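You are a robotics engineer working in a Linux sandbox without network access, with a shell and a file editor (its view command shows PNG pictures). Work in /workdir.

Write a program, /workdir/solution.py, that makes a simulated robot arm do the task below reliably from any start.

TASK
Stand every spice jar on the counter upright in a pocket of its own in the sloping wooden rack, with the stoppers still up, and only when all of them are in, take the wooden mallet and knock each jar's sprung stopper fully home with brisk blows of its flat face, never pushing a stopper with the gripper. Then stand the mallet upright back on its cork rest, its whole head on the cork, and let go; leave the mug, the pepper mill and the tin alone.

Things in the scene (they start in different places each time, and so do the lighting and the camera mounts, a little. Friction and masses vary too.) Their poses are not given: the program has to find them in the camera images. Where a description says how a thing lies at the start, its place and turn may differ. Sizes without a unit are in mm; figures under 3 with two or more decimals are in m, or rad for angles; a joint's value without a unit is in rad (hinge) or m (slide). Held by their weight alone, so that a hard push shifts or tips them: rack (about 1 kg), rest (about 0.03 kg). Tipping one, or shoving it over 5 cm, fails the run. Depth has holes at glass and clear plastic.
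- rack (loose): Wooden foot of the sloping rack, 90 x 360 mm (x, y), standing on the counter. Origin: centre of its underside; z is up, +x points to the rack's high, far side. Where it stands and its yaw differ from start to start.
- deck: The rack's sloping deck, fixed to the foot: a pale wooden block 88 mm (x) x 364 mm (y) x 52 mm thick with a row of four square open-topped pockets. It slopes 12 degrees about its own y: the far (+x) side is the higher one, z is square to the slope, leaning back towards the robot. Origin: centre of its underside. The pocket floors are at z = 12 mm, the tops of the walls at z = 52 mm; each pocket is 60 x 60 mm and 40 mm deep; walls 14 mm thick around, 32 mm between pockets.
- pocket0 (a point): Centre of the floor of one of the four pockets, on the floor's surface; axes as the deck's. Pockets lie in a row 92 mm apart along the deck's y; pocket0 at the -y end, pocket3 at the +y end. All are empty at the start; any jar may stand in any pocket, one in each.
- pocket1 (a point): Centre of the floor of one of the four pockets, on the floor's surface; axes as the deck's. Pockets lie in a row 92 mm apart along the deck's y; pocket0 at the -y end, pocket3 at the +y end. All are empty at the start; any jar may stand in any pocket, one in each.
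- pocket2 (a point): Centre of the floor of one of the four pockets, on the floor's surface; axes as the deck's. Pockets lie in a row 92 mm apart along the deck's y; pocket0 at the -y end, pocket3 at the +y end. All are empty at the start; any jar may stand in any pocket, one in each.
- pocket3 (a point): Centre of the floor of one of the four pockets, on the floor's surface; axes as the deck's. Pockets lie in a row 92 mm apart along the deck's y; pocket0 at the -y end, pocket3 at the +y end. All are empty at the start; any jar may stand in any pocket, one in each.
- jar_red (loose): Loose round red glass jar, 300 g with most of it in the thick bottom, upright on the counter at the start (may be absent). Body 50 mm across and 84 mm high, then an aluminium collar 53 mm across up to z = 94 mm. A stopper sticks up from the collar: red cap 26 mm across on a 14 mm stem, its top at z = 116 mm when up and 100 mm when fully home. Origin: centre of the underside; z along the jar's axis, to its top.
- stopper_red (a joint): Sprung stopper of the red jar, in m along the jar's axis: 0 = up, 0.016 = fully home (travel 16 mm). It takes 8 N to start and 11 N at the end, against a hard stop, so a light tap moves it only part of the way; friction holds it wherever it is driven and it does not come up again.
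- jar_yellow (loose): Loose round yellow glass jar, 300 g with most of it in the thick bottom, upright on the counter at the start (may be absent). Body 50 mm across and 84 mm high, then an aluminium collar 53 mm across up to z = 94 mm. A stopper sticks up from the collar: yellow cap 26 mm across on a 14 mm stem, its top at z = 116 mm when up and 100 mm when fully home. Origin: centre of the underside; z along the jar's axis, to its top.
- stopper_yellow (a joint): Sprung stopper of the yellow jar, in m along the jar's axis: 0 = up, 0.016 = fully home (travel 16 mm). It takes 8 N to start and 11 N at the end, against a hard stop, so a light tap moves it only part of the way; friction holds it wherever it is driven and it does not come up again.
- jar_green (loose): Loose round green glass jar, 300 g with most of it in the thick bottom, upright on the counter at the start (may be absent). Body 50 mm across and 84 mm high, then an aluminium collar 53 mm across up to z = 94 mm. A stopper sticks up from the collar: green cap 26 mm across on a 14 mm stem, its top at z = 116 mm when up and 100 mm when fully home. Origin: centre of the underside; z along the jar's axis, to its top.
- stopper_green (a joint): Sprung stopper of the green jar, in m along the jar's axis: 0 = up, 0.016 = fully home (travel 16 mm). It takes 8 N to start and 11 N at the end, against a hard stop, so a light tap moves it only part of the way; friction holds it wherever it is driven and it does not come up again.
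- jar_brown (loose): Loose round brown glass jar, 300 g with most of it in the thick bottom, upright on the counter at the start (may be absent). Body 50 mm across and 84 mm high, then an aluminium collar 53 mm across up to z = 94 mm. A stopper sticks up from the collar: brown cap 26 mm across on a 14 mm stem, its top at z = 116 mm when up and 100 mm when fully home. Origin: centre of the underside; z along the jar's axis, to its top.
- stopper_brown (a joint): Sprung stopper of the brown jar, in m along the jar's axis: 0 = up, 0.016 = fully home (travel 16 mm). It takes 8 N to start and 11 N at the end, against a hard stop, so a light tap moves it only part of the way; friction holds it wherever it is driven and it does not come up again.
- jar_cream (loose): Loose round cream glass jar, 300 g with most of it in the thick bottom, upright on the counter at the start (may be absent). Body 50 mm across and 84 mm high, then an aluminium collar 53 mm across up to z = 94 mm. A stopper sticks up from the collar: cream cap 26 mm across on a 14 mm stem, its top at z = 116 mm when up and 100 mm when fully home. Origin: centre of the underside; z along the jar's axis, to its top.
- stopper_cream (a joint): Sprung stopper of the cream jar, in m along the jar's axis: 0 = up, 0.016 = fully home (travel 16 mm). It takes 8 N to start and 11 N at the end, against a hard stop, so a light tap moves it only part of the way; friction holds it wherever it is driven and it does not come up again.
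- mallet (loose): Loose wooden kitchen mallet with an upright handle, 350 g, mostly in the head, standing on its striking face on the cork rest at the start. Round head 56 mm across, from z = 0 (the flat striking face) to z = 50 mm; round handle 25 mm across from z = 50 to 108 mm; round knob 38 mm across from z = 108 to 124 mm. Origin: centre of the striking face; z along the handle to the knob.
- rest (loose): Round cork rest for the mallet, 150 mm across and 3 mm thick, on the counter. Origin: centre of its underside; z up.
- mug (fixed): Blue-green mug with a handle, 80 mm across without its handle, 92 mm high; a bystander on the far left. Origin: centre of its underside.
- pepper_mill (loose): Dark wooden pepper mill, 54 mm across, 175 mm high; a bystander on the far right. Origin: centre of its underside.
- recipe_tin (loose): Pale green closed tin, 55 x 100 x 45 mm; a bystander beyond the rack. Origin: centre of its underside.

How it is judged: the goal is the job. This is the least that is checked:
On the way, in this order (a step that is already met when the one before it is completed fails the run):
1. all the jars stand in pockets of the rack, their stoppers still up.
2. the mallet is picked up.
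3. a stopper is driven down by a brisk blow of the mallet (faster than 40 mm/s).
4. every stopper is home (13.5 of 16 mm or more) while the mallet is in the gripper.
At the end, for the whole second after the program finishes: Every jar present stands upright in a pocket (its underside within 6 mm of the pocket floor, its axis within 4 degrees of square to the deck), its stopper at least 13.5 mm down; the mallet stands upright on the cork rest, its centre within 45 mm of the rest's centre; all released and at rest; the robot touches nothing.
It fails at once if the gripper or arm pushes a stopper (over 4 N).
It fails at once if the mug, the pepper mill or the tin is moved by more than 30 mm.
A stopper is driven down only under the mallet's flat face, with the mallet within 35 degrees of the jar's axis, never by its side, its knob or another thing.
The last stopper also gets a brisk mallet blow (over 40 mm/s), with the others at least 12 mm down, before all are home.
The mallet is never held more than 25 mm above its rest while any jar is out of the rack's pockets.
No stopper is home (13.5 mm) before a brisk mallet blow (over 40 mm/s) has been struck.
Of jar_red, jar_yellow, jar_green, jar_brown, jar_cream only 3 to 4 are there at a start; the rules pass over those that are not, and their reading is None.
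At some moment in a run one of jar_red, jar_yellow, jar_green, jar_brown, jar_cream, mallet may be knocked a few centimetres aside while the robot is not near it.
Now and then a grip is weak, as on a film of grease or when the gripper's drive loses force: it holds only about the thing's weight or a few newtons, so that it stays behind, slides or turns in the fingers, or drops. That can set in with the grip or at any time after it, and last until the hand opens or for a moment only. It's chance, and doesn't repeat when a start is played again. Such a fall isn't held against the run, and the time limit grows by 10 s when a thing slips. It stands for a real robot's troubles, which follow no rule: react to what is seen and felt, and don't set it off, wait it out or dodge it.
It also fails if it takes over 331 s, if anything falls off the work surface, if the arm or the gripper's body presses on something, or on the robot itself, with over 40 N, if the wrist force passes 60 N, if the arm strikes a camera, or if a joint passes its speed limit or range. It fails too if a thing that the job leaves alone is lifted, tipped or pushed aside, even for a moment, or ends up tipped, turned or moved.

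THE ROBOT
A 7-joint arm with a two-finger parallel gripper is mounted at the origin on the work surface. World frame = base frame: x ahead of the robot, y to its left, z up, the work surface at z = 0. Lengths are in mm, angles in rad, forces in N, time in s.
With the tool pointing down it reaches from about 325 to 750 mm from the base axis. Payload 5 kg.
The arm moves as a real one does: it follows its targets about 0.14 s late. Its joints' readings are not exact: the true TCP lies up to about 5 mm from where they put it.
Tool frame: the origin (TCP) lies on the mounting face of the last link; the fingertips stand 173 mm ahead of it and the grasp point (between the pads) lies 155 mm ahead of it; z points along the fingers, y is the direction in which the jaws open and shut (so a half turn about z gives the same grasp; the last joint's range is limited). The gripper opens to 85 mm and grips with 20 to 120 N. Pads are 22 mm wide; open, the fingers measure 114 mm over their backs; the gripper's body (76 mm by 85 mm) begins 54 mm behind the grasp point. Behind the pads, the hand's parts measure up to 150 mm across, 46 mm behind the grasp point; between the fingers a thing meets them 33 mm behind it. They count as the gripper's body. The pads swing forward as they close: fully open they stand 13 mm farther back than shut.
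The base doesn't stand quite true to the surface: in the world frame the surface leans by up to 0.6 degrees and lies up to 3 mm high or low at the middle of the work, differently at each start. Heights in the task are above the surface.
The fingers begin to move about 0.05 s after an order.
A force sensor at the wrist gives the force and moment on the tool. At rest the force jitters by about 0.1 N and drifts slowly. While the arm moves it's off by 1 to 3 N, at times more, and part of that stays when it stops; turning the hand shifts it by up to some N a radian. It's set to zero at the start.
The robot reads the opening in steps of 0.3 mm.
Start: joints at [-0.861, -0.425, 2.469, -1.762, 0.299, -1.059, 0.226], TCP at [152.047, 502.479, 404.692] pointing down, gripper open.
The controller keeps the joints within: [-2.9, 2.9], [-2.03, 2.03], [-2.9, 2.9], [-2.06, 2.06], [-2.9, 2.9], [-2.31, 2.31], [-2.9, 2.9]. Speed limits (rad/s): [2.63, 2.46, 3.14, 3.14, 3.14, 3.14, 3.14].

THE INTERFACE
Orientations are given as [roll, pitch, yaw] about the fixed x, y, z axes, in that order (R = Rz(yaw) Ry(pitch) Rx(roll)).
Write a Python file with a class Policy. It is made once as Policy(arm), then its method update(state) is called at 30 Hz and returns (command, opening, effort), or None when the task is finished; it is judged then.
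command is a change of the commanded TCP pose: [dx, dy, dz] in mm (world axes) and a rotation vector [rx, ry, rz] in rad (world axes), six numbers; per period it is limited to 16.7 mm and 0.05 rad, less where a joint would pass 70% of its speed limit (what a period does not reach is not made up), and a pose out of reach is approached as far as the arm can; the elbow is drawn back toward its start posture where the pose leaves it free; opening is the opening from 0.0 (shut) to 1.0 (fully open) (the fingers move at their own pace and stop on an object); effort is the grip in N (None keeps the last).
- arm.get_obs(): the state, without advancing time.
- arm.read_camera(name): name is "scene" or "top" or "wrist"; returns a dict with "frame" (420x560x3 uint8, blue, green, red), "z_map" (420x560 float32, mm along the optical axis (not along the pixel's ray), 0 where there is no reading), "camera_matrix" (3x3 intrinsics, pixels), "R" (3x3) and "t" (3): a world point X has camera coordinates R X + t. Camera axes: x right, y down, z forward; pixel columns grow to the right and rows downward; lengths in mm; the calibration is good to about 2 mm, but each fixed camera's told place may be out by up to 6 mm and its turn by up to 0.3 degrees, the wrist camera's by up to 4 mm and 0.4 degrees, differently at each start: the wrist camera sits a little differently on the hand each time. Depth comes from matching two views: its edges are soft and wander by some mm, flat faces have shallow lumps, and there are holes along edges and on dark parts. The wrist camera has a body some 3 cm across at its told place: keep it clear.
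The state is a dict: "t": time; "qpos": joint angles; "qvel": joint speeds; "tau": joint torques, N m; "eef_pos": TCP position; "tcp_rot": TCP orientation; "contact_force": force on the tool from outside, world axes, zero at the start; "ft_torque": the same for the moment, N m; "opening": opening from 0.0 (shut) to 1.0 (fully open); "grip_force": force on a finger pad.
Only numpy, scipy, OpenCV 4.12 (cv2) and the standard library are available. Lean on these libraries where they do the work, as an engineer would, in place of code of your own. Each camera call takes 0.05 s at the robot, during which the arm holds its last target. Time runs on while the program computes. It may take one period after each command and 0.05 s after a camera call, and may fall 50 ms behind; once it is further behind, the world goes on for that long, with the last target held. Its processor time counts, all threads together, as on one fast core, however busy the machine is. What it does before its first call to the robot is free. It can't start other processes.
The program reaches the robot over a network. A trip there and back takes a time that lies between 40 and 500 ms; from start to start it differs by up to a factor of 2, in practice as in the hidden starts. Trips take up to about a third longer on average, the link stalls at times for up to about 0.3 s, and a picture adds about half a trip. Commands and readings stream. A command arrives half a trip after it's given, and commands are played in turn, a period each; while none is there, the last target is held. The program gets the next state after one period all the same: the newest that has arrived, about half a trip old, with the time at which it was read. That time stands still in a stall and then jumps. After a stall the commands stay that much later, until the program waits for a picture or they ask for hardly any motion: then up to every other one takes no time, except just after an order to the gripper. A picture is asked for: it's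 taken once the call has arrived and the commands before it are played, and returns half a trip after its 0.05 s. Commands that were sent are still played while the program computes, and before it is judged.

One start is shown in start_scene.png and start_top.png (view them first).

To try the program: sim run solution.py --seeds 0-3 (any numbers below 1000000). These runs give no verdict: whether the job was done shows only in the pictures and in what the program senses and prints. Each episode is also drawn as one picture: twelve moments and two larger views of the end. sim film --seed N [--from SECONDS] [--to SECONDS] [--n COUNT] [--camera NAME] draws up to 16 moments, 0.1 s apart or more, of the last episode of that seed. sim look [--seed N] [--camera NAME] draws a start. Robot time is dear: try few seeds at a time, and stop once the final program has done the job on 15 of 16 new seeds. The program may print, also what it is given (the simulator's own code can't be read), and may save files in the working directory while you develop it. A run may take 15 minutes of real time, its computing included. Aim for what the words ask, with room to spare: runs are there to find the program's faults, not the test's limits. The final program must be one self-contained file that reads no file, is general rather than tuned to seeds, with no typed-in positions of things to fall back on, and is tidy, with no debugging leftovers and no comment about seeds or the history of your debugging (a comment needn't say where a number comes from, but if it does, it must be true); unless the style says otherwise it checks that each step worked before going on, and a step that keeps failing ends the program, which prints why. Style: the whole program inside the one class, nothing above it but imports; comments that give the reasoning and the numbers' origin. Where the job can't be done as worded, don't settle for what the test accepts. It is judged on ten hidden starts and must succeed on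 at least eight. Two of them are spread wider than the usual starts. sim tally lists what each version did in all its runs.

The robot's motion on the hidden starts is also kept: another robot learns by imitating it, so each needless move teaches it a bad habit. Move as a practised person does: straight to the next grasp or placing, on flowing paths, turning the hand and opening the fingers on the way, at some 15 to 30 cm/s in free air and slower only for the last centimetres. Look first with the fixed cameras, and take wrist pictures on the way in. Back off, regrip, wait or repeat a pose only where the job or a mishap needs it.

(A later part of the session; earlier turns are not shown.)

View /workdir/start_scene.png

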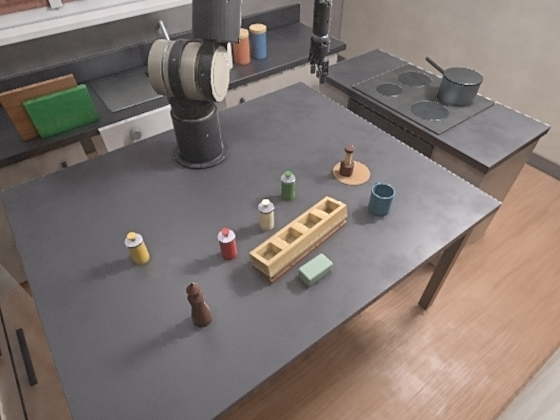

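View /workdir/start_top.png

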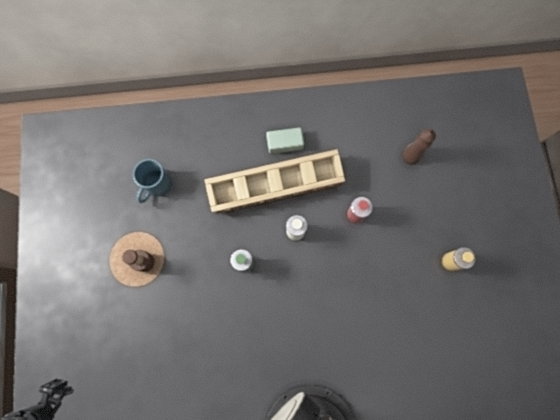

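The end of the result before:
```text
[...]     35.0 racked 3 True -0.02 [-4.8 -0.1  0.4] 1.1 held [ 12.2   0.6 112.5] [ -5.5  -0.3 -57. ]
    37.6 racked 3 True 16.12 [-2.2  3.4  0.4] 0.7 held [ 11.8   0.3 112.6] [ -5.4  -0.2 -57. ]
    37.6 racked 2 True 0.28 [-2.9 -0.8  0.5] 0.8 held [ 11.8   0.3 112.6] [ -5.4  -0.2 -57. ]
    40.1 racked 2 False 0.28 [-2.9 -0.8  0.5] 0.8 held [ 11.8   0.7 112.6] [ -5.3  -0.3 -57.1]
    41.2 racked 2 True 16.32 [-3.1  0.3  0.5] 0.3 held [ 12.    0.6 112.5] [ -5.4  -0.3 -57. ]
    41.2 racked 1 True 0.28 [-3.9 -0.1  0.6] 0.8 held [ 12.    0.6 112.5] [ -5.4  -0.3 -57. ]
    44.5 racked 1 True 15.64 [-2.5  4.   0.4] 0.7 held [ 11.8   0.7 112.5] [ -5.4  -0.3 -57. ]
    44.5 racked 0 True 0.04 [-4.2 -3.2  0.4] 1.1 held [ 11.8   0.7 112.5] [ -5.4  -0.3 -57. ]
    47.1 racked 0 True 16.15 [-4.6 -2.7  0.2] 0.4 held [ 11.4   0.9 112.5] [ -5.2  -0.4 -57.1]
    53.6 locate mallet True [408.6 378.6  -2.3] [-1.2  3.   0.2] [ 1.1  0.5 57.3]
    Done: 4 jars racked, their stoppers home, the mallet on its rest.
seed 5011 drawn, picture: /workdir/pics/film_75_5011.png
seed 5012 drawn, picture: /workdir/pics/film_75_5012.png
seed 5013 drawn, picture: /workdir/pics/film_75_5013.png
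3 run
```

```bash
cd /workdir/dev && python3 rest.py _2622 _2621 _2624; python3 bl2.py _2622 _2621 _2624 | grep -v "^     "; python3 qs.py _2624 46.5 51.5 8 | cut -c1-170; cat pics.py; python3 pics.py _2624 37 42
```

View /workdir/pics/a.png

```text
_2622
   P5 [0.3 0.4 0.4] R8 [0.1 0.2 0.2] P12 [0.4 0.2 0.4] R16 [0.2 0.3 0.7] P21 [ 0.6 -0.   1. ] R25 [0.2 0.3 0.8] P29 [0.1 0.3 0.6] R42 [-0.1  0.5  0.7]
_2621
   P5 [0.  0.1 0.1] R8 [0.3 0.5 0.8] P11 [0.3 0.3 0.4] R15 [0.3 0.4 0.8] P18 [0.3 0.6 0.3] R21 [0.2 0.4 0.5] P26 [-0.1  0.4  0.4] R41 [0.1 0.2 0.4]
_2624
   P4 [0.2 0.5 0.5] R8 [0.  0.7 0.7] P11 [0.1 0.4 0.2] R14 [0.1 0.4 0.5] P18 [0.3 0.6 0.5] R22 [0.1 0.4 0.8] P26 [0.3 0.4 0.4] R29 [0.4 0.5 0.9] P34 [-0.   0.5  0.3] R52 [-0. -0.  0.]
_2622 max 33.0 20.9
30.9 r 584 q4 -1.87 contact z 19.9..15.9 zmin 1.0 Fmax 22 
33.5 r 560 q4 -1.98 contact z 21.1..17.1 zmin 1.2 Fmax 22 
35.9 r 549 q4 -2.02 contact z 17.4..14.1 zmin 0.9 Fmax 22 
_2621 max 21.0 11.4833
28.5 r 565 q4 -1.94 contact z 19.4..15.7 zmin 1.1 Fmax 10 
31.0 r 545 q4 -2.04 contact z 19.5..16.1 zmin 0.8 Fmax 14 
34.0 r 559 q4 -1.97 contact z 19.1..15.4 zmin 1.1 Fmax 10 
_2624 max 31.0 36.425
35.0 r 561 q4 -1.80 contact z 20.8..16.4 zmin -0.3 Fmax 33 
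37.6 r 525 q4 -1.95 contact z 19.5..15.3 zmin 1.3 Fmax 11 
41.2 r 501 q4 -2.05 contact z 20.2..16.6 zmin 1.9 Fmax 11 
44.5 r 494 q4 -2.05 contact z 21.4..17.9 zmin 1.4 Fmax 25 
46.65 k_beside/travel/follow [482.   8. 300.] [  2. -29. -13.] z [ 0.11  0.03 -0.99] x [ 0.96 -0.28  0.1 ] [-1.6  -0.22  1.82 -2.    0.28 -0.98  0.38] [ 0. -0. -2.] 37
46.92 k_beside/travel/follow [483.  34. 299.] [  0. -28.   1.] z [ 0.11  0.03 -0.99] x [ 0.96 -0.28  0.1 ] [-1.53 -0.28  1.76 -1.96  0.33 -1.03  0.38] [ 1.  1. -2.] 37
47.39 put_down/travel/follow [483.  38. 299.] [ 0. -0.  0.] z [ 0.11  0.03 -0.99] x [ 0.96 -0.28  0.1 ] [-1.5  -0.33  1.77 -1.95  0.37 -1.03  0.4 ] [ 0.  0. -3.] 37
47.66 put_down/travel/follow [485.  77. 303.] [ -1. -33.  -2.] z [ 0.11  0.03 -0.99] x [ 0.96 -0.26  0.1 ] [-1.5  -0.33  1.77 -1.94  0.37 -1.04  0.41] [ 0. -0. -3.] 37
47.92 put_down/travel/follow [483. 144. 305.] [  3. -51.  -1.] z [ 0.08  0.03 -1.  ] x [ 0.98 -0.17  0.07] [-1.46 -0.38  1.82 -1.9   0.4  -1.07  0.46] [-0. -0. -2.] 37
48.19 put_down/travel/follow [474. 207. 302.] [  8. -47.   4.] z [ 0.04  0.02 -1.  ] x [ 1.   -0.04  0.04] [-1.46 -0.42  1.94 -1.82  0.41 -1.11  0.51] [ 1.  0. -3.] 37
48.46 put_down/travel/follow [459. 266. 290.] [ 12. -43.  11.] z [-0.    0.01 -1.  ] x [ 0.99  0.1  -0.  ] [-1.48 -0.45  2.1  -1.73  0.42 -1.16  0.52] [ 0. -0. -3.] 37
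48.73 put_down/travel/follow [439. 319. 265.] [ 17. -38.  22.] z [-0.04 -0.   -1.  ] x [ 0.97  0.24 -0.04] [-1.52 -0.5   2.24 -1.65  0.43 -1.19  0.5 ] [ 0.  1. -2.] 37
48.99 put_down/travel/follow [419. 360. 219.] [ 16. -28.  40.] z [-0.08 -0.02 -1.  ] x [ 0.93  0.35 -0.08] [-1.55 -0.57  2.38 -1.58  0.45 -1.2   0.46] [-0.  1. -2.] 37
49.26 put_down/travel/follow [409. 376. 164.] [ 5. -6. 45.] z [-0.09 -0.03 -1.  ] x [ 0.91  0.4  -0.09] [-1.57 -0.66  2.49 -1.56  0.48 -1.14  0.41] [-0.  0. -3.] 37
49.52 put_down/travel/follow [409. 377. 145.] [-2.  4. 13.] z [-0.09 -0.03 -1.  ] x [ 0.91  0.4  -0.1 ] [-1.61 -0.74  2.57 -1.58  0.51 -1.05  0.38] [-0. -0. -4.] 37
49.93 ounter/put_down/follow [409. 376. 140.] [0. 6. 7.] z [-0.1  -0.03 -0.99] x [ 0.91  0.4  -0.1 ] [-1.62 -0.75  2.6  -1.59  0.51 -1.01  0.37] [ 0.  0. -3.] 37
50.20 ounter/put_down/follow [409. 375. 122.] [ 0.  5. 17.] z [-0.1  -0.04 -0.99] x [ 0.91  0.4  -0.11] [-1.64 -0.76  2.62 -1.58  0.51 -1.01  0.37] [ 1.  0. -2.] 37
50.47 ounter/put_down/follow [409. 375. 113.] [1. 2. 6.] z [-0.1  -0.04 -0.99] x [ 0.91  0.4  -0.11] [-1.66 -0.79  2.64 -1.59  0.51 -0.98  0.37] [-0.  0. -3.] 37
50.73 r/put_down/settle/wait [409. 375. 112.] [0. 4. 3.] z [-0.1  -0.04 -0.99] x [ 0.91  0.4  -0.11] [-1.66 -0.8   2.65 -1.59  0.51 -0.96  0.37] [ 0.  0. -3.] 37
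51.00 r/put_down/settle/wait [409. 375. 112.] [0. 4. 1.] z [-0.1  -0.04 -0.99] x [ 0.91  0.4  -0.11] [-1.66 -0.8   2.66 -1.59  0.51 -0.96  0.37] [ 0.  0. -3.] 37
51.27 r/put_down/settle/wait [409. 375. 112.] [0. 3. 0.] z [-0.1  -0.04 -0.99] x [ 0.91  0.4  -0.11] [-1.67 -0.8   2.66 -1.59  0.51 -0.96  0.37] [ 0.  0. -3.] 37
from lib import *
import sys,glob
L,P=load(glob.glob('../data/r*'+sys.argv[1]+'*.pkl')[-1])
ims=[]
for n,k,o in P:
    if float(sys.argv[2])<o['t']<float(sys.argv[3]):
        im=k['frame'].copy();cv2.putText(im,'%.1f'%o['t'],(5,20),0,.7,(0,255,255),2);ims+=[im]
sheet(ims[:12],'../pics/a.png',3)
```

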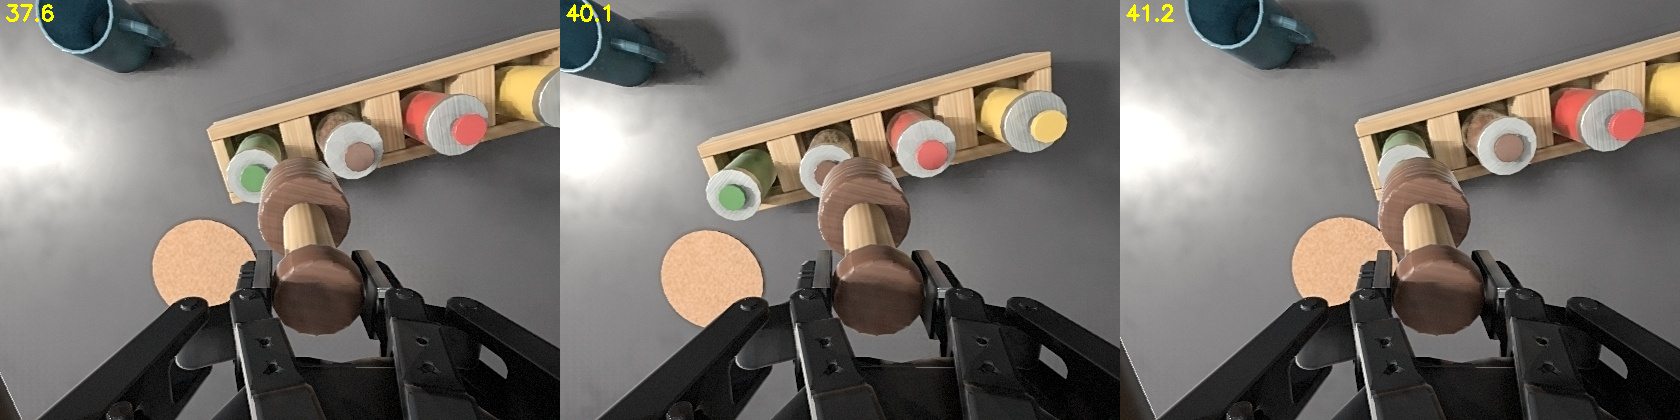

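```bash
cd /workdir/dev && python3 - <<'E'
import glob,itertools
from tr import *
np.set_printoptions(precision=2,suppress=True,linewidth=200)
for pid in('_2624','_1675','28514','_2621'):
  L,P=load(glob.glob('../data/r*%s.pkl'%pid)[-1]);i=0;print(pid)
  for tag,g in itertools.groupby(l[0] for l in L):
    n=len(list(g));seg=L[i:i+n];Q=np.array([l[1]['qpos'] for l in seg]);V=np.array([l[1]['qvel'] for l in seg])
    if 'strike' in tag:
        l=L[min(i+n+2,len(L)-1)] if 'wait' in tag else seg[-1]
        print(' %.1f'%seg[0][1]['t'],tag[22:],'q4min %.3f'%Q[:,3].min(),'q2max %.2f'%Q[:,1].max(),'vmax',(abs(V)/[2.63,2.46,3.14,3.14,3.14,3.14,3.14]).max().round(2),(pose(l[1])[0]-seg[-1][2]) if 'wait' in tag else '')
    i+=n
E
```

```text
_2624
 33.6 look_beside/travel/follow q4min -1.631 q2max -0.48 vmax 0.18 
 35.0 blow/follow q4min -1.802 q2max -0.38 vmax 0.15 
 36.4 blow/follow/halt q4min -1.802 q2max -0.46 vmax 0.01 
 36.4 blow/wait q4min -1.802 q2max -0.46 vmax 0.01 [0.31 0.45 0.02]
 36.5 look_beside/travel/follow q4min -1.832 q2max -0.26 vmax 0.16 
 37.6 blow/follow q4min -1.953 q2max -0.19 vmax 0.22 
 38.9 blow/wait q4min -1.954 q2max -0.33 vmax 0.02 [ 0.48 -0.31  1.43]
 39.0 look_beside/travel/follow q4min -1.973 q2max -0.02 vmax 0.41 
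 41.2 blow/follow q4min -2.046 q2max -0.09 vmax 0.45 
 43.3 blow/wait q4min -2.046 q2max -0.25 vmax 0.03 [0.73 2.64 2.17]
 43.4 look_beside/travel/follow q4min -2.046 q2max -0.12 vmax 0.55 
 44.5 blow/follow q4min -2.046 q2max -0.18 vmax 0.39 
 45.8 blow/wait q4min -2.046 q2max -0.29 vmax 0.05 [0.46 0.28 1.58]
 45.9 look_beside/travel/follow q4min -2.047 q2max -0.22 vmax 0.39 
_1675
 34.0 look_beside/travel/follow q4min -1.943 q2max -0.40 vmax 0.18 
 37.0 blow/follow q4min -2.035 q2max -0.34 vmax 0.23 
 38.3 blow/wait q4min -2.036 q2max -0.39 vmax 0.03 [ 0.2  -2.11  1.06]
 38.4 look_beside/travel/follow q4min -2.036 q2max -0.32 vmax 0.27 
 39.5 blow/follow q4min -1.999 q2max -0.27 vmax 0.32 
 40.8 blow/wait q4min -2.000 q2max -0.35 vmax 0.03 [ 0.54 -0.58  1.07]
 40.9 look_beside/travel/follow q4min -2.001 q2max -0.24 vmax 0.31 
 42.0 blow/follow q4min -1.932 q2max -0.23 vmax 0.43 
 43.3 blow/wait q4min -1.883 q2max -0.39 vmax 0.02 [1.33 1.74 1.87]
 43.4 look_beside/travel/follow q4min -1.883 q2max -0.25 vmax 0.24 
 44.4 blow/follow q4min -1.800 q2max -0.29 vmax 0.28 
 45.7 blow/wait q4min -1.703 q2max -0.49 vmax 0.01 [1.7  1.8  2.53]
 45.8 look_beside/travel/follow q4min -1.799 q2max -0.26 vmax 0.3 
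28514
 35.2 look_beside/travel/follow q4min -1.681 q2max -0.54 vmax 0.27 
 37.3 blow/follow q4min -1.867 q2max -0.44 vmax 0.14 
 38.6 blow/wait q4min -1.868 q2max -0.50 vmax 0.02 [ 0.   -0.19  0.72]
 38.7 look_beside/travel/follow q4min -1.873 q2max -0.34 vmax 0.17 
 39.8 blow/follow q4min -1.995 q2max -0.28 vmax 0.25 
 41.1 blow/wait q4min -1.996 q2max -0.36 vmax 0.02 [ 0.34 -0.88  0.72]
 41.2 look_beside/travel/follow q4min -1.996 q2max -0.25 vmax 0.29 
 42.3 blow/follow q4min -2.041 q2max -0.25 vmax 0.31 
 43.6 blow/wait q4min -2.042 q2max -0.33 vmax 0.03 [ 0.42 -2.85  0.77]
 43.7 look_beside/travel/follow q4min -2.042 q2max -0.27 vmax 0.33 
 44.7 blow/follow q4min -2.019 q2max -0.25 vmax 0.32 
 46.0 blow/wait q4min -2.019 q2max -0.32 vmax 0.03 [ 0.32 -1.09  0.76]
 46.1 look_beside/travel/follow q4min -2.020 q2max -0.25 vmax 0.35 
_2621
 26.2 look_beside/travel/follow q4min -1.764 q2max -0.52 vmax 0.22 
 28.5 blow/follow q4min -1.943 q2max -0.43 vmax 0.16 
 29.8 blow/wait q4min -1.944 q2max -0.49 vmax 0.02 [0.08 0.17 1.25]
 29.9 look_beside/travel/follow q4min -1.945 q2max -0.37 vmax 0.19 
 31.0 blow/follow q4min -2.039 q2max -0.24 vmax 0.31 
 32.9 blow/wait q4min -2.039 q2max -0.33 vmax 0.03 [-0.01 -1.95  0.94]
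 33.0 look_beside/travel/follow q4min -2.040 q2max -0.24 vmax 0.35 
 34.0 blow/follow q4min -1.972 q2max -0.22 vmax 0.4 
 35.4 blow/wait q4min -1.973 q2max -0.34 vmax 0.03 [0.7  0.73 1.34]
 35.5 look_beside/travel/follow q4min -1.973 q2max -0.19 vmax 0.32
```

```bash
cd /workdir/dev && python3 - <<'E'
import glob,itertools
from tr import *
np.set_printoptions(precision=2,suppress=True,linewidth=200)
L,P=load(glob.glob('../data/r*_2624.pkl')[-1])
for i,l in enumerate(L):
    if l[1]['t']>45.7 and i%4==0:print('%.2f'%l[1]['t'],l[0][-26:],l[2].round(1),(pose(l[1])[0]-l[2]).round(1),'rot',Ro.from_matrix(pose(l[1])[1]@l[3].T).as_rotvec()*57.3,np.array(l[1]['qvel'])[:4])
E
```

```text
45.72 let/strike_all/blow/follow [493.1 -25.1 237.4] [-0.6 -2.5  5.6] rot [-0.27 -0.03 -0.57] [-0.18 -0.17  0.21 -0.01]
45.77 allet/strike_all/blow/wait [493.1 -25.1 237.3] [-0.3 -1.9  3.8] rot [-0.33 -0.01 -0.49] [-0.11 -0.1   0.15 -0.01]
45.98 /look_beside/travel/follow [492.9 -25.1 238.5] [0.7 0.3 0.4] rot [-0.09 -0.08 -0.25] [-0.    0.01  0.    0.  ]
46.12 /look_beside/travel/follow [490.8 -25.1 248.3] [ 2.9  0.8 -9.4] rot [ 0.   -0.12 -0.22] [ 0.  0.  0. -0.]
46.25 /look_beside/travel/follow [486.4 -25.  269.8] [  7.2   0.8 -30.4] rot [ 0.04 -0.13 -0.26] [ 0.1   0.04 -0.12 -0.  ]
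46.38 /look_beside/travel/follow [482.4 -24.9 289.6] [  7.8  -2.4 -42.8] rot [-0.3   0.13 -0.47] [ 0.55  0.21 -0.68  0.06]
46.52 /look_beside/travel/follow [481.6 -14.3 298. ] [  5.4 -12.8 -31.5] rot [-0.01 -0.01 -0.53] [ 0.95  0.25 -1.24  0.21]
46.65 /look_beside/travel/follow [482.5   7.9 299.9] [  1.7 -29.2 -13.4] rot [ 0.67 -0.21 -0.16] [ 0.59 -0.04 -0.8   0.22]
46.78 /look_beside/travel/follow [482.8  25.5 299.5] [ -0.  -36.6  -2.8] rot [ 0.61 -0.2  -0.1 ] [ 0.2  -0.25 -0.15  0.12]
46.92 /look_beside/travel/follow [482.8  33.9 299. ] [  0.2 -27.8   0.7] rot [ 0.07 -0.11 -0.14] [ 0.14 -0.29  0.04  0.07]
47.05 /look_beside/travel/follow [482.8  35.4 298.9] [  0.7 -11.7   1.2] rot [-0.4  -0.12 -0.05] [ 0.12 -0.16  0.05  0.03]
47.39 ter/put_down/travel/follow [483.   38.2 299.3] [ 0.3 -0.1  0.5] rot [ 0.16 -0.1  -0.05] [-0.    0.01 -0.    0.  ]
47.52 ter/put_down/travel/follow [483.8  51.1 300.8] [ -0.4 -12.2  -0.8] rot [ 0.26 -0.14 -0.26] [ 0.   -0.02  0.01  0.02]
47.66 ter/put_down/travel/follow [484.9  77.1 303.1] [ -1.  -32.6  -2.3] rot [ 0.35 -0.37 -1.21] [ 0.07 -0.09  0.06  0.07]
47.79 ter/put_down/travel/follow [484.7 110.7 304.9] [  0.3 -48.3  -2.2] rot [ 0.44 -0.87 -2.88] [ 0.13 -0.17  0.18  0.17]
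47.92 ter/put_down/travel/follow [482.9 144.1 305.4] [  2.9 -51.4  -0.5] rot [ 0.4  -1.39 -4.28] [ 0.11 -0.2   0.35  0.26]
48.06 ter/put_down/travel/follow [479.3 176.2 304.3] [  5.5 -49.2   1.6] rot [ 0.34 -1.75 -5.24] [ 0.03 -0.16  0.45  0.3 ]
48.19 ter/put_down/travel/follow [474.2 207.1 301.6] [  7.9 -46.7   4. ] rot [ 0.41 -1.97 -5.92] [-0.03 -0.12  0.53  0.31]
48.33 ter/put_down/travel/follow [467.5 237.  297. ] [ 10.1 -44.3   7.1] rot [ 0.54 -2.07 -6.33] [-0.1  -0.12  0.58  0.32]
48.46 ter/put_down/travel/follow [459.3 265.8 289.8] [ 12.5 -42.6  10.9] rot [ 0.64 -2.11 -6.6 ] [-0.14 -0.15  0.59  0.33]
48.59 ter/put_down/travel/follow [449.7 293.4 279.5] [ 14.8 -40.8  15.8] rot [ 0.68 -2.1  -6.64] [-0.14 -0.2   0.56  0.32]
48.73 ter/put_down/travel/follow [439.1 319.1 265. ] [ 16.7 -38.4  22. ] rot [ 0.67 -2.03 -6.46] [-0.13 -0.24  0.53  0.29]
48.86 ter/put_down/travel/follow [428.2 342.  245.2] [ 17.5 -34.4  30.1] rot [ 0.62 -1.89 -6.02] [-0.11 -0.27  0.49  0.24]
48.99 ter/put_down/travel/follow [418.5 360.2 219.1] [ 15.8 -28.1  39.8] rot [ 0.48 -1.59 -5.23] [-0.09 -0.3   0.46  0.17]
49.12 ter/put_down/travel/follow [411.9 371.6 188.8] [ 11.7 -17.9  48.4] rot [ 0.39 -1.23 -3.96] [-0.1  -0.33  0.44  0.08]
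49.26 ter/put_down/travel/follow [409.3 376.  164.2] [ 5.1 -5.8 45.2] rot [ 0.21 -0.69 -2.08] [-0.12 -0.36  0.4   0.  ]
49.39 ter/put_down/travel/follow [408.9 376.7 150.3] [ 0.   2.6 29.7] rot [-0.05 -0.22 -0.53] [-0.13 -0.31  0.3  -0.07]
49.52 ter/put_down/travel/follow [408.7 377.  144.8] [-1.6  3.6 12.8] rot [-0.36  0.02  0.07] [-0.1  -0.17  0.17 -0.07]
49.66 on_counter/put_down/follow [408.7 377.  143.9] [-0.4  3.1  4. ] rot [-0.21 -0.02  0.05] [-0.06 -0.01  0.08 -0.03]
49.93 on_counter/put_down/follow [408.7 376.  140.2] [0.2 5.8 6.5] rot [ 0.51 -0.34 -0.  ] [-0.    0.    0.01 -0.  ]
50.07 on_counter/put_down/follow [408.7 375.3 130.4] [ 0.1  6.3 14.9] rot [ 0.62 -0.61  0.04] [-0.05 -0.03  0.07  0.  ]
50.20 on_counter/put_down/follow [408.7 375.3 121.6] [ 0.1  4.8 17.4] rot [ 0.34 -0.24  0.08] [-0.11 -0.13  0.12  0.02]
50.33 on_counter/put_down/follow [408.7 375.3 116.2] [ 1.3  3.1 11.6] rot [ 0.08 -0.12 -0.06] [-0.06 -0.14  0.09 -0.03]
50.47 on_counter/put_down/follow [408.7 375.3 113. ] [0.8 2.1 6. ] rot [-0.15 -0.05 -0.05] [-0.03 -0.06  0.06 -0.02]
50.60 on_counter/put_down/follow [408.7 375.3 111.6] [0.4 3.2 3.8] rot [-0.01 -0.07  0.01] [-0.02 -0.01  0.04 -0.01]
50.73 unter/put_down/settle/wait [408.7 375.3 111.5] [0.4 4.1 2.5] rot [ 0.18 -0.07  0.03] [-0.02 -0.    0.03 -0.01]
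50.87 unter/put_down/settle/wait [408.7 375.3 111.5] [0.2 4.1 1.5] rot [ 0.21 -0.04 -0.03] [-0.01 -0.    0.02 -0.  ]
51.00 unter/put_down/settle/wait [408.7 375.3 111.5] [0.3 3.8 1.1] rot [ 0.15 -0.06 -0.01] [-0.01 -0.    0.02 -0.  ]
51.13 unter/put_down/settle/wait [408.7 375.3 111.5] [0.4 3.6 0.7] rot [ 0.1  -0.06 -0.01] [-0.01  0.    0.02 -0.  ]
51.27 unter/put_down/settle/wait [408.7 375.3 111.5] [0.4 3.4 0.5] rot [ 0.06 -0.06 -0.01] [-0.01  0.    0.01 -0.  ]
51.40 unter/put_down/settle/wait [408.7 375.3 111.5] [0.4 3.4 0.6] rot [ 0.07 -0.06 -0.01] [-0.01  0.01  0.01  0.  ]
51.53 nter/put_down/release/wait [409.2 378.8 112.4] [0. 0. 0.] rot [0. 0. 0.] [-0.01  0.01  0.01 -0.  ]
51.67 nter/put_down/release/wait [409.2 378.8 112.4] [-0. -0.  0.] rot [ 0. -0.  0.] [-0.01  0.    0.01  0.  ]
51.80 seen_on_cork/travel/follow [409.2 378.8 114.9] [ 0.1 -0.  -2.5] rot [ 0.   -0.01 -0.  ] [-0.01  0.    0.01 -0.  ]
51.93 seen_on_cork/travel/follow [409.2 378.8 128.2] [  0.2   0.  -15.5] rot [ 0.   -0.03 -0.01] [-0.    0.02  0.    0.  ]
52.07 seen_on_cork/travel/follow [409.2 378.8 152.8] [ -0.5  -2.1 -35.5] rot [-0.27  0.13 -0.07] [ 0.03  0.11 -0.07  0.04]
52.20 seen_on_cork/travel/follow [409.2 378.8 173.6] [  0.3  -2.2 -38.7] rot [-0.32  0.08 -0.11] [ 0.1   0.27 -0.16  0.1 ]
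52.33 seen_on_cork/travel/follow [409.2 378.8 184.4] [  0.5   0.1 -23.8] rot [ 0.1  -0.04 -0.04] [ 0.09  0.29 -0.14  0.12]
52.47 seen_on_cork/travel/follow [409.2 378.8 187.4] [ 0.4  1.8 -7.3] rot [ 0.49 -0.09  0.01] [ 0.04  0.15 -0.06  0.08]
52.60 look/read_target_back/wait [409.2 378.8 187.4] [ 0.1  1.1 -0.6] rot [ 0.3  -0.03  0.02] [ 0.   -0.   -0.01  0.03]
52.73 look/read_target_back/wait [409.2 378.8 187.4] [ 0.  -0.3 -1. ] rot [-0.08 -0.   -0.01] [-0.   -0.02 -0.    0.  ]
52.87 look/read_target_back/wait [409.2 378.8 187.4] [-0.1 -0.7 -1.6] rot [-0.23 -0.01  0.  ] [-0.    0.    0.02  0.  ]
53.00 look/read_target_back/wait [409.2 378.8 187.4] [-0.3 -0.3 -1.2] rot [-0.17  0.01  0.04] [-0.01  0.02  0.01  0.  ]
53.13 look/read_target_back/wait [409.2 378.8 187.4] [-0.1 -0.1 -0.3] rot [-0.05  0.    0.01] [-0.01  0.02  0.01  0.  ]
53.27 look/read_target_back/wait [409.2 378.8 187.4] [-0.  -0.1  0.1] rot [-0.01  0.01 -0.01] [-0.01  0.01  0.01  0.  ]
53.40 look/read_target_back/wait [409.2 378.8 187.4] [-0.1 -0.2 -0. ] rot [-0.03  0.02  0.  ] [-0.   -0.    0.01  0.  ]
53.53 look/read_target_back/wait [409.2 378.8 187.4] [-0.2 -0.2 -0.1] rot [-0.05  0.03  0.  ] [-0.    0.    0.01 -0.  ]
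```

```bash
cd /workdir && PYTHONPATH=dev python3 - <<'E'
from ed import *
rep('''        # The controller cuts commands short at 70 % of a joint's speed, and at a joint's limit.
        if ((np.abs(self.state["qvel"]) > 0.62 * self.JOINT_SPEED).any()
                or (np.abs(self.state["qpos"]) > self.JOINT_RANGE - 0.01).any()):
''','''        # The controller cuts commands short at 70 % of a joint's speed, and at a joint's limit.
        # The arm lags and smooths its targets, so its readings stay somewhat short of both.
        if ((np.abs(self.state["qvel"]) > 0.5 * self.JOINT_SPEED).any()
                or (np.abs(self.state["qpos"]) > self.JOINT_RANGE - 0.016).any()):
''')
save()
E
md5sum solution.py; sim run solution.py --seeds 7000-7007 > dev/f3.txt 2>&1; grep -v "drawn\|printed" dev/f3.txt | sed 's/(forces smoothed.*limit)//'
```

```text
97dc6e8b51a9c881796e0f42c2b044a1  solution.py
seed 7000: ran (45.84 s, 0.07 s of it while the program computed)
  peaks : {'wrist_N': 24.86, 'joint_speed': 0.39}
    Done: 3 jars racked, their stoppers home, the mallet on its rest.
seed 7001: ran (43.87 s, 0.69 s of it while the program computed)
  peaks : {'wrist_N': 27.41, 'joint_speed': 0.25}
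    Done: 3 jars racked, their stoppers home, the mallet on its rest.
seed 7002: ran (43.42 s, 0.4 s of it while the program computed)
  peaks : {'wrist_N': 39.61, 'joint_speed': 0.25}
    Done: 3 jars racked, their stoppers home, the mallet on its rest.
seed 7003: ran (50.82 s, 0.28 s of it while the program computed)
  peaks : {'wrist_N': 24.7, 'joint_speed': 0.33}
    Done: 4 jars racked, their stoppers home, the mallet on its rest.
seed 7004: ran (45.59 s, 0.1 s of it while the program computed)
  peaks : {'wrist_N': 29.08, 'joint_speed': 0.29}
    Done: 3 jars racked, their stoppers home, the mallet on its rest.
seed 7005: ran (50.59 s, 0.17 s of it while the program computed)
  peaks : {'wrist_N': 22.66, 'joint_speed': 0.26}
    Done: 4 jars racked, their stoppers home, the mallet on its rest.
seed 7006: ran (48.78 s, 0.26 s of it while the program computed)
  peaks : {'wrist_N': 13.1, 'joint_speed': 0.36}
    Done: 3 jars racked, their stoppers home, the mallet on its rest.
seed 7007: ran (56.83 s, 0.07 s of it while the program computed)
  peaks : {'wrist_N': 33.5, 'joint_speed': 0.35}
    The jar slipped from the fingers at 18.4 s; going for it again.
    Done: 4 jars racked, their stoppers home, the mallet on its rest.
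8 run
```

```bash
cd /workdir && sim run solution.py --seeds 7008-7015 > dev/f4.txt 2>&1; grep -v "drawn\|printed" dev/f4.txt | sed 's/(forces smoothed.*limit)//'; python3 - <<'E'
import cv2,glob,numpy as np
for n,r in(('a',range(7000,7008)),('b',range(7008,7016))):
    ims=[]
    for s in r:
        im=cv2.imread(sorted(glob.glob('pics/film_*_%d.png'%s))[-1])[675:];im=cv2.resize(im,None,fx=.75,fy=.75,interpolation=cv2.INTER_AREA)
        cv2.putText(im,str(s),(380,25),0,.8,(0,255,255),2);ims.append(im)
    cv2.imwrite('pics/end_%s.png'%n,np.vstack([np.hstack(ims[i:i+2]) for i in range(0,8,2)]))
E
sim tally
```

View /workdir/pics/end_a.png

View /workdir/pics/end_b.png

```text
seed 7008: ran (41.99 s, 0.05 s of it while the program computed)
  peaks : {'wrist_N': 22.27, 'joint_speed': 0.23}
    Done: 3 jars racked, their stoppers home, the mallet on its rest.
seed 7009: ran (54.39 s, 0.05 s of it while the program computed)
  peaks : {'wrist_N': 18.02, 'joint_speed': 0.27}
    Done: 4 jars racked, their stoppers home, the mallet on its rest.
seed 7010: ran (50.25 s, 0.05 s of it while the program computed)
  peaks : {'wrist_N': 29.5, 'joint_speed': 0.25}
    Done: 4 jars racked, their stoppers home, the mallet on its rest.
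seed 7011: ran (55.64 s, 0.06 s of it while the program computed)
  peaks : {'wrist_N': 28.68, 'joint_speed': 0.36}
    The jar slipped from the fingers at 18.9 s; going for it again.
    Done: 4 jars racked, their stoppers home, the mallet on its rest.
seed 7012: ran (52.07 s, 0.15 s of it while the program computed)
  peaks : {'wrist_N': 19.83, 'joint_speed': 0.31}
    Done: 4 jars racked, their stoppers home, the mallet on its rest.
seed 7013: ran (51.41 s, 0.16 s of it while the program computed)
  peaks : {'wrist_N': 23.88, 'joint_speed': 0.4}
    Done: 4 jars racked, their stoppers home, the mallet on its rest.
seed 7014: ran (59.38 s)
  peaks : {'wrist_N': 20.81, 'joint_speed': 0.29}
    The jar slipped from the fingers at 25.8 s; going for it again.
    Done: 4 jars racked, their stoppers home, the mallet on its rest.
seed 7015: ran (46.41 s, 0.07 s of it while the program computed)
  peaks : {'wrist_N': 25.79, 'joint_speed': 0.29}
    Done: 3 jars racked, their stoppers home, the mallet on its rest.
8 run
version 1, dev/cap.py: 4 runs, on seeds 0-3; peak wrist force 0 N, highest fall 0 mm, largest shift of a thing to be left alone 0 mm
version 2, dev/explore.py: 1 runs, on seeds 1; peak wrist force 61 N, highest fall 0 mm, largest shift of a thing to be left alone 0 mm
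version 3, dev/explore.py: 1 runs, on seeds 1; peak wrist force 60 N, highest fall 0 mm, largest shift of a thing to be left alone 0 mm
version 4, dev/wrap.py: 3 runs, on seeds 1; peak wrist force 35 N, highest fall 0 mm, largest shift of a thing to be left alone 0 mm
version 5, dev/wrap.py: 2 runs, on seeds 1-2; peak wrist force 34 N, highest fall 0 mm, largest shift of a thing to be left alone 0 mm
version 6, dev/drop.py: 5 runs, on seeds 3-5; peak wrist force 80 N, highest fall 90 mm, largest shift of a thing to be left alone 0 mm
version 7, dev/drop.py: 2 runs, on seeds 4,6; peak wrist force 24 N, highest fall 96 mm, largest shift of a thing to be left alone 0 mm
version 8, dev/wrap.py: 17 runs, on seeds 10-13,100-107,5011-5013; peak wrist force 55 N, highest fall 0 mm, largest shift of a thing to be left alone 0 mm
version 9, dev/cap2.py: 24 runs, on seeds 100-123; peak wrist force 0 N, highest fall 0 mm, largest shift of a thing to be left alone 0 mm
version 10, solution.py: 16 runs, on seeds 5000-5015; peak wrist force 56 N, highest fall 9 mm, largest shift of a thing to be left alone 0 mm
version 11, solution.py as it stands: 16 runs, on seeds 7000-7015; peak wrist force 40 N, highest fall 1 mm, largest shift of a thing to be left alone 0 mm
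```

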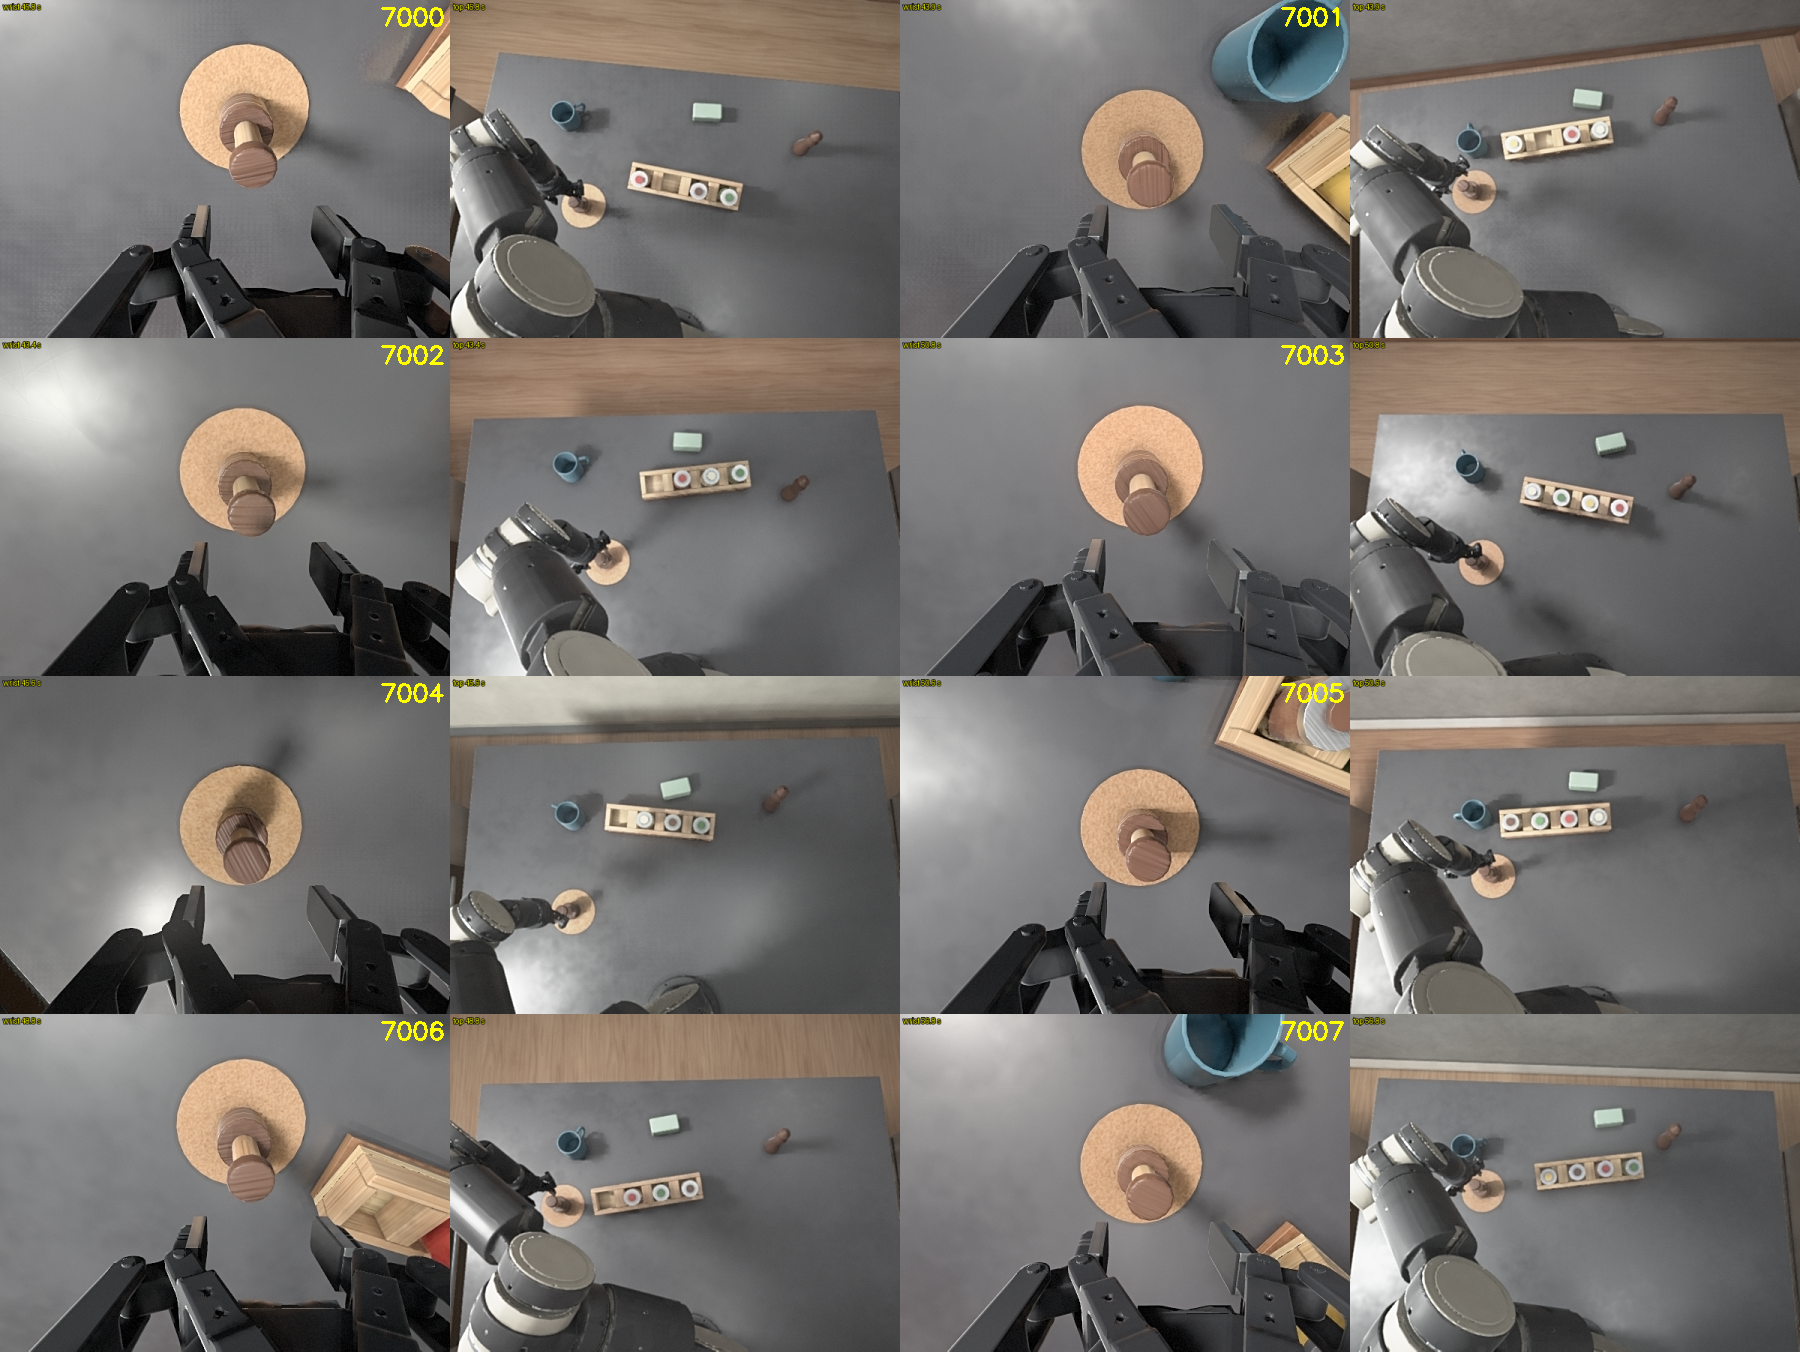

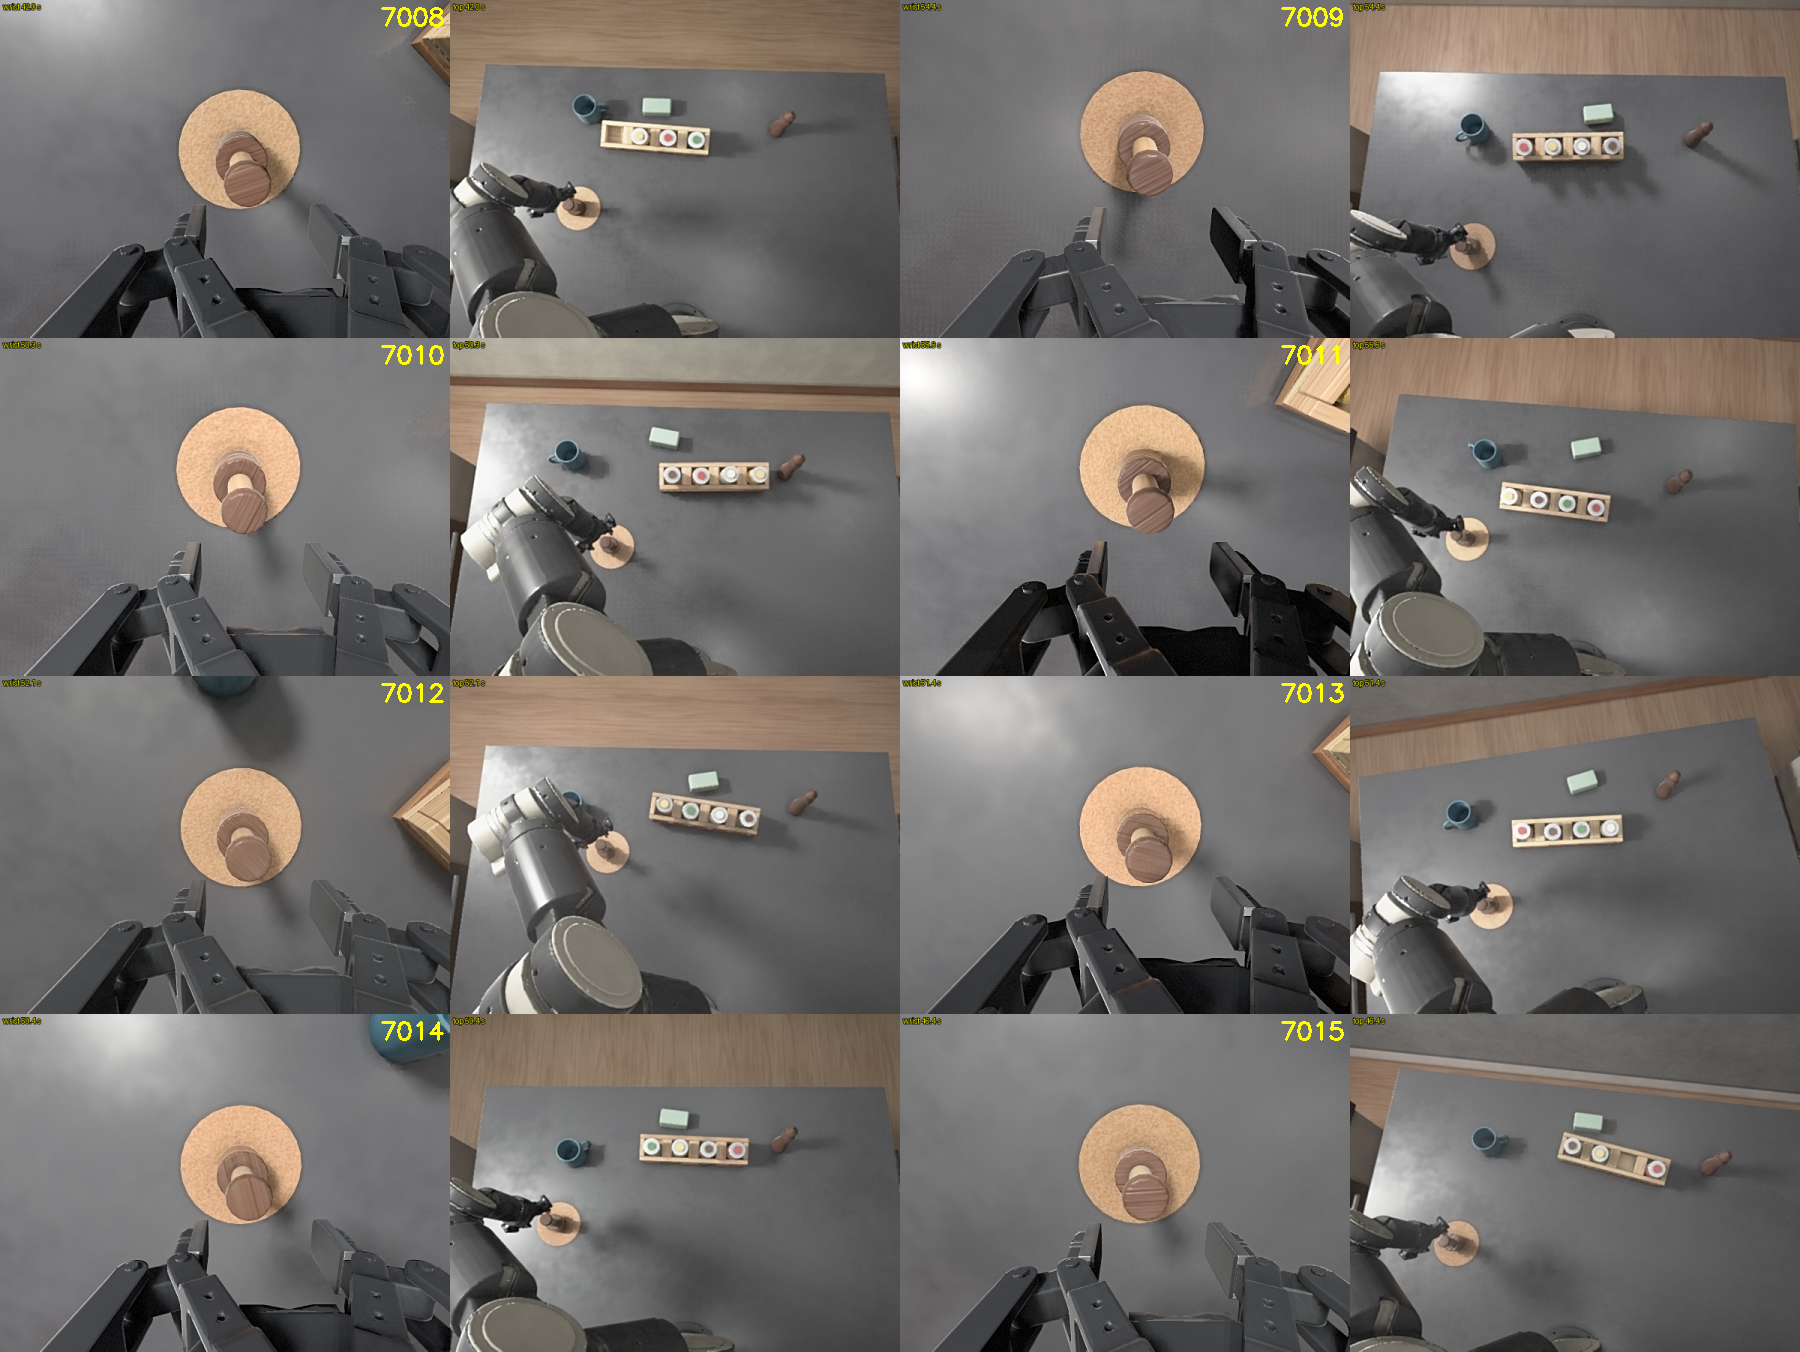

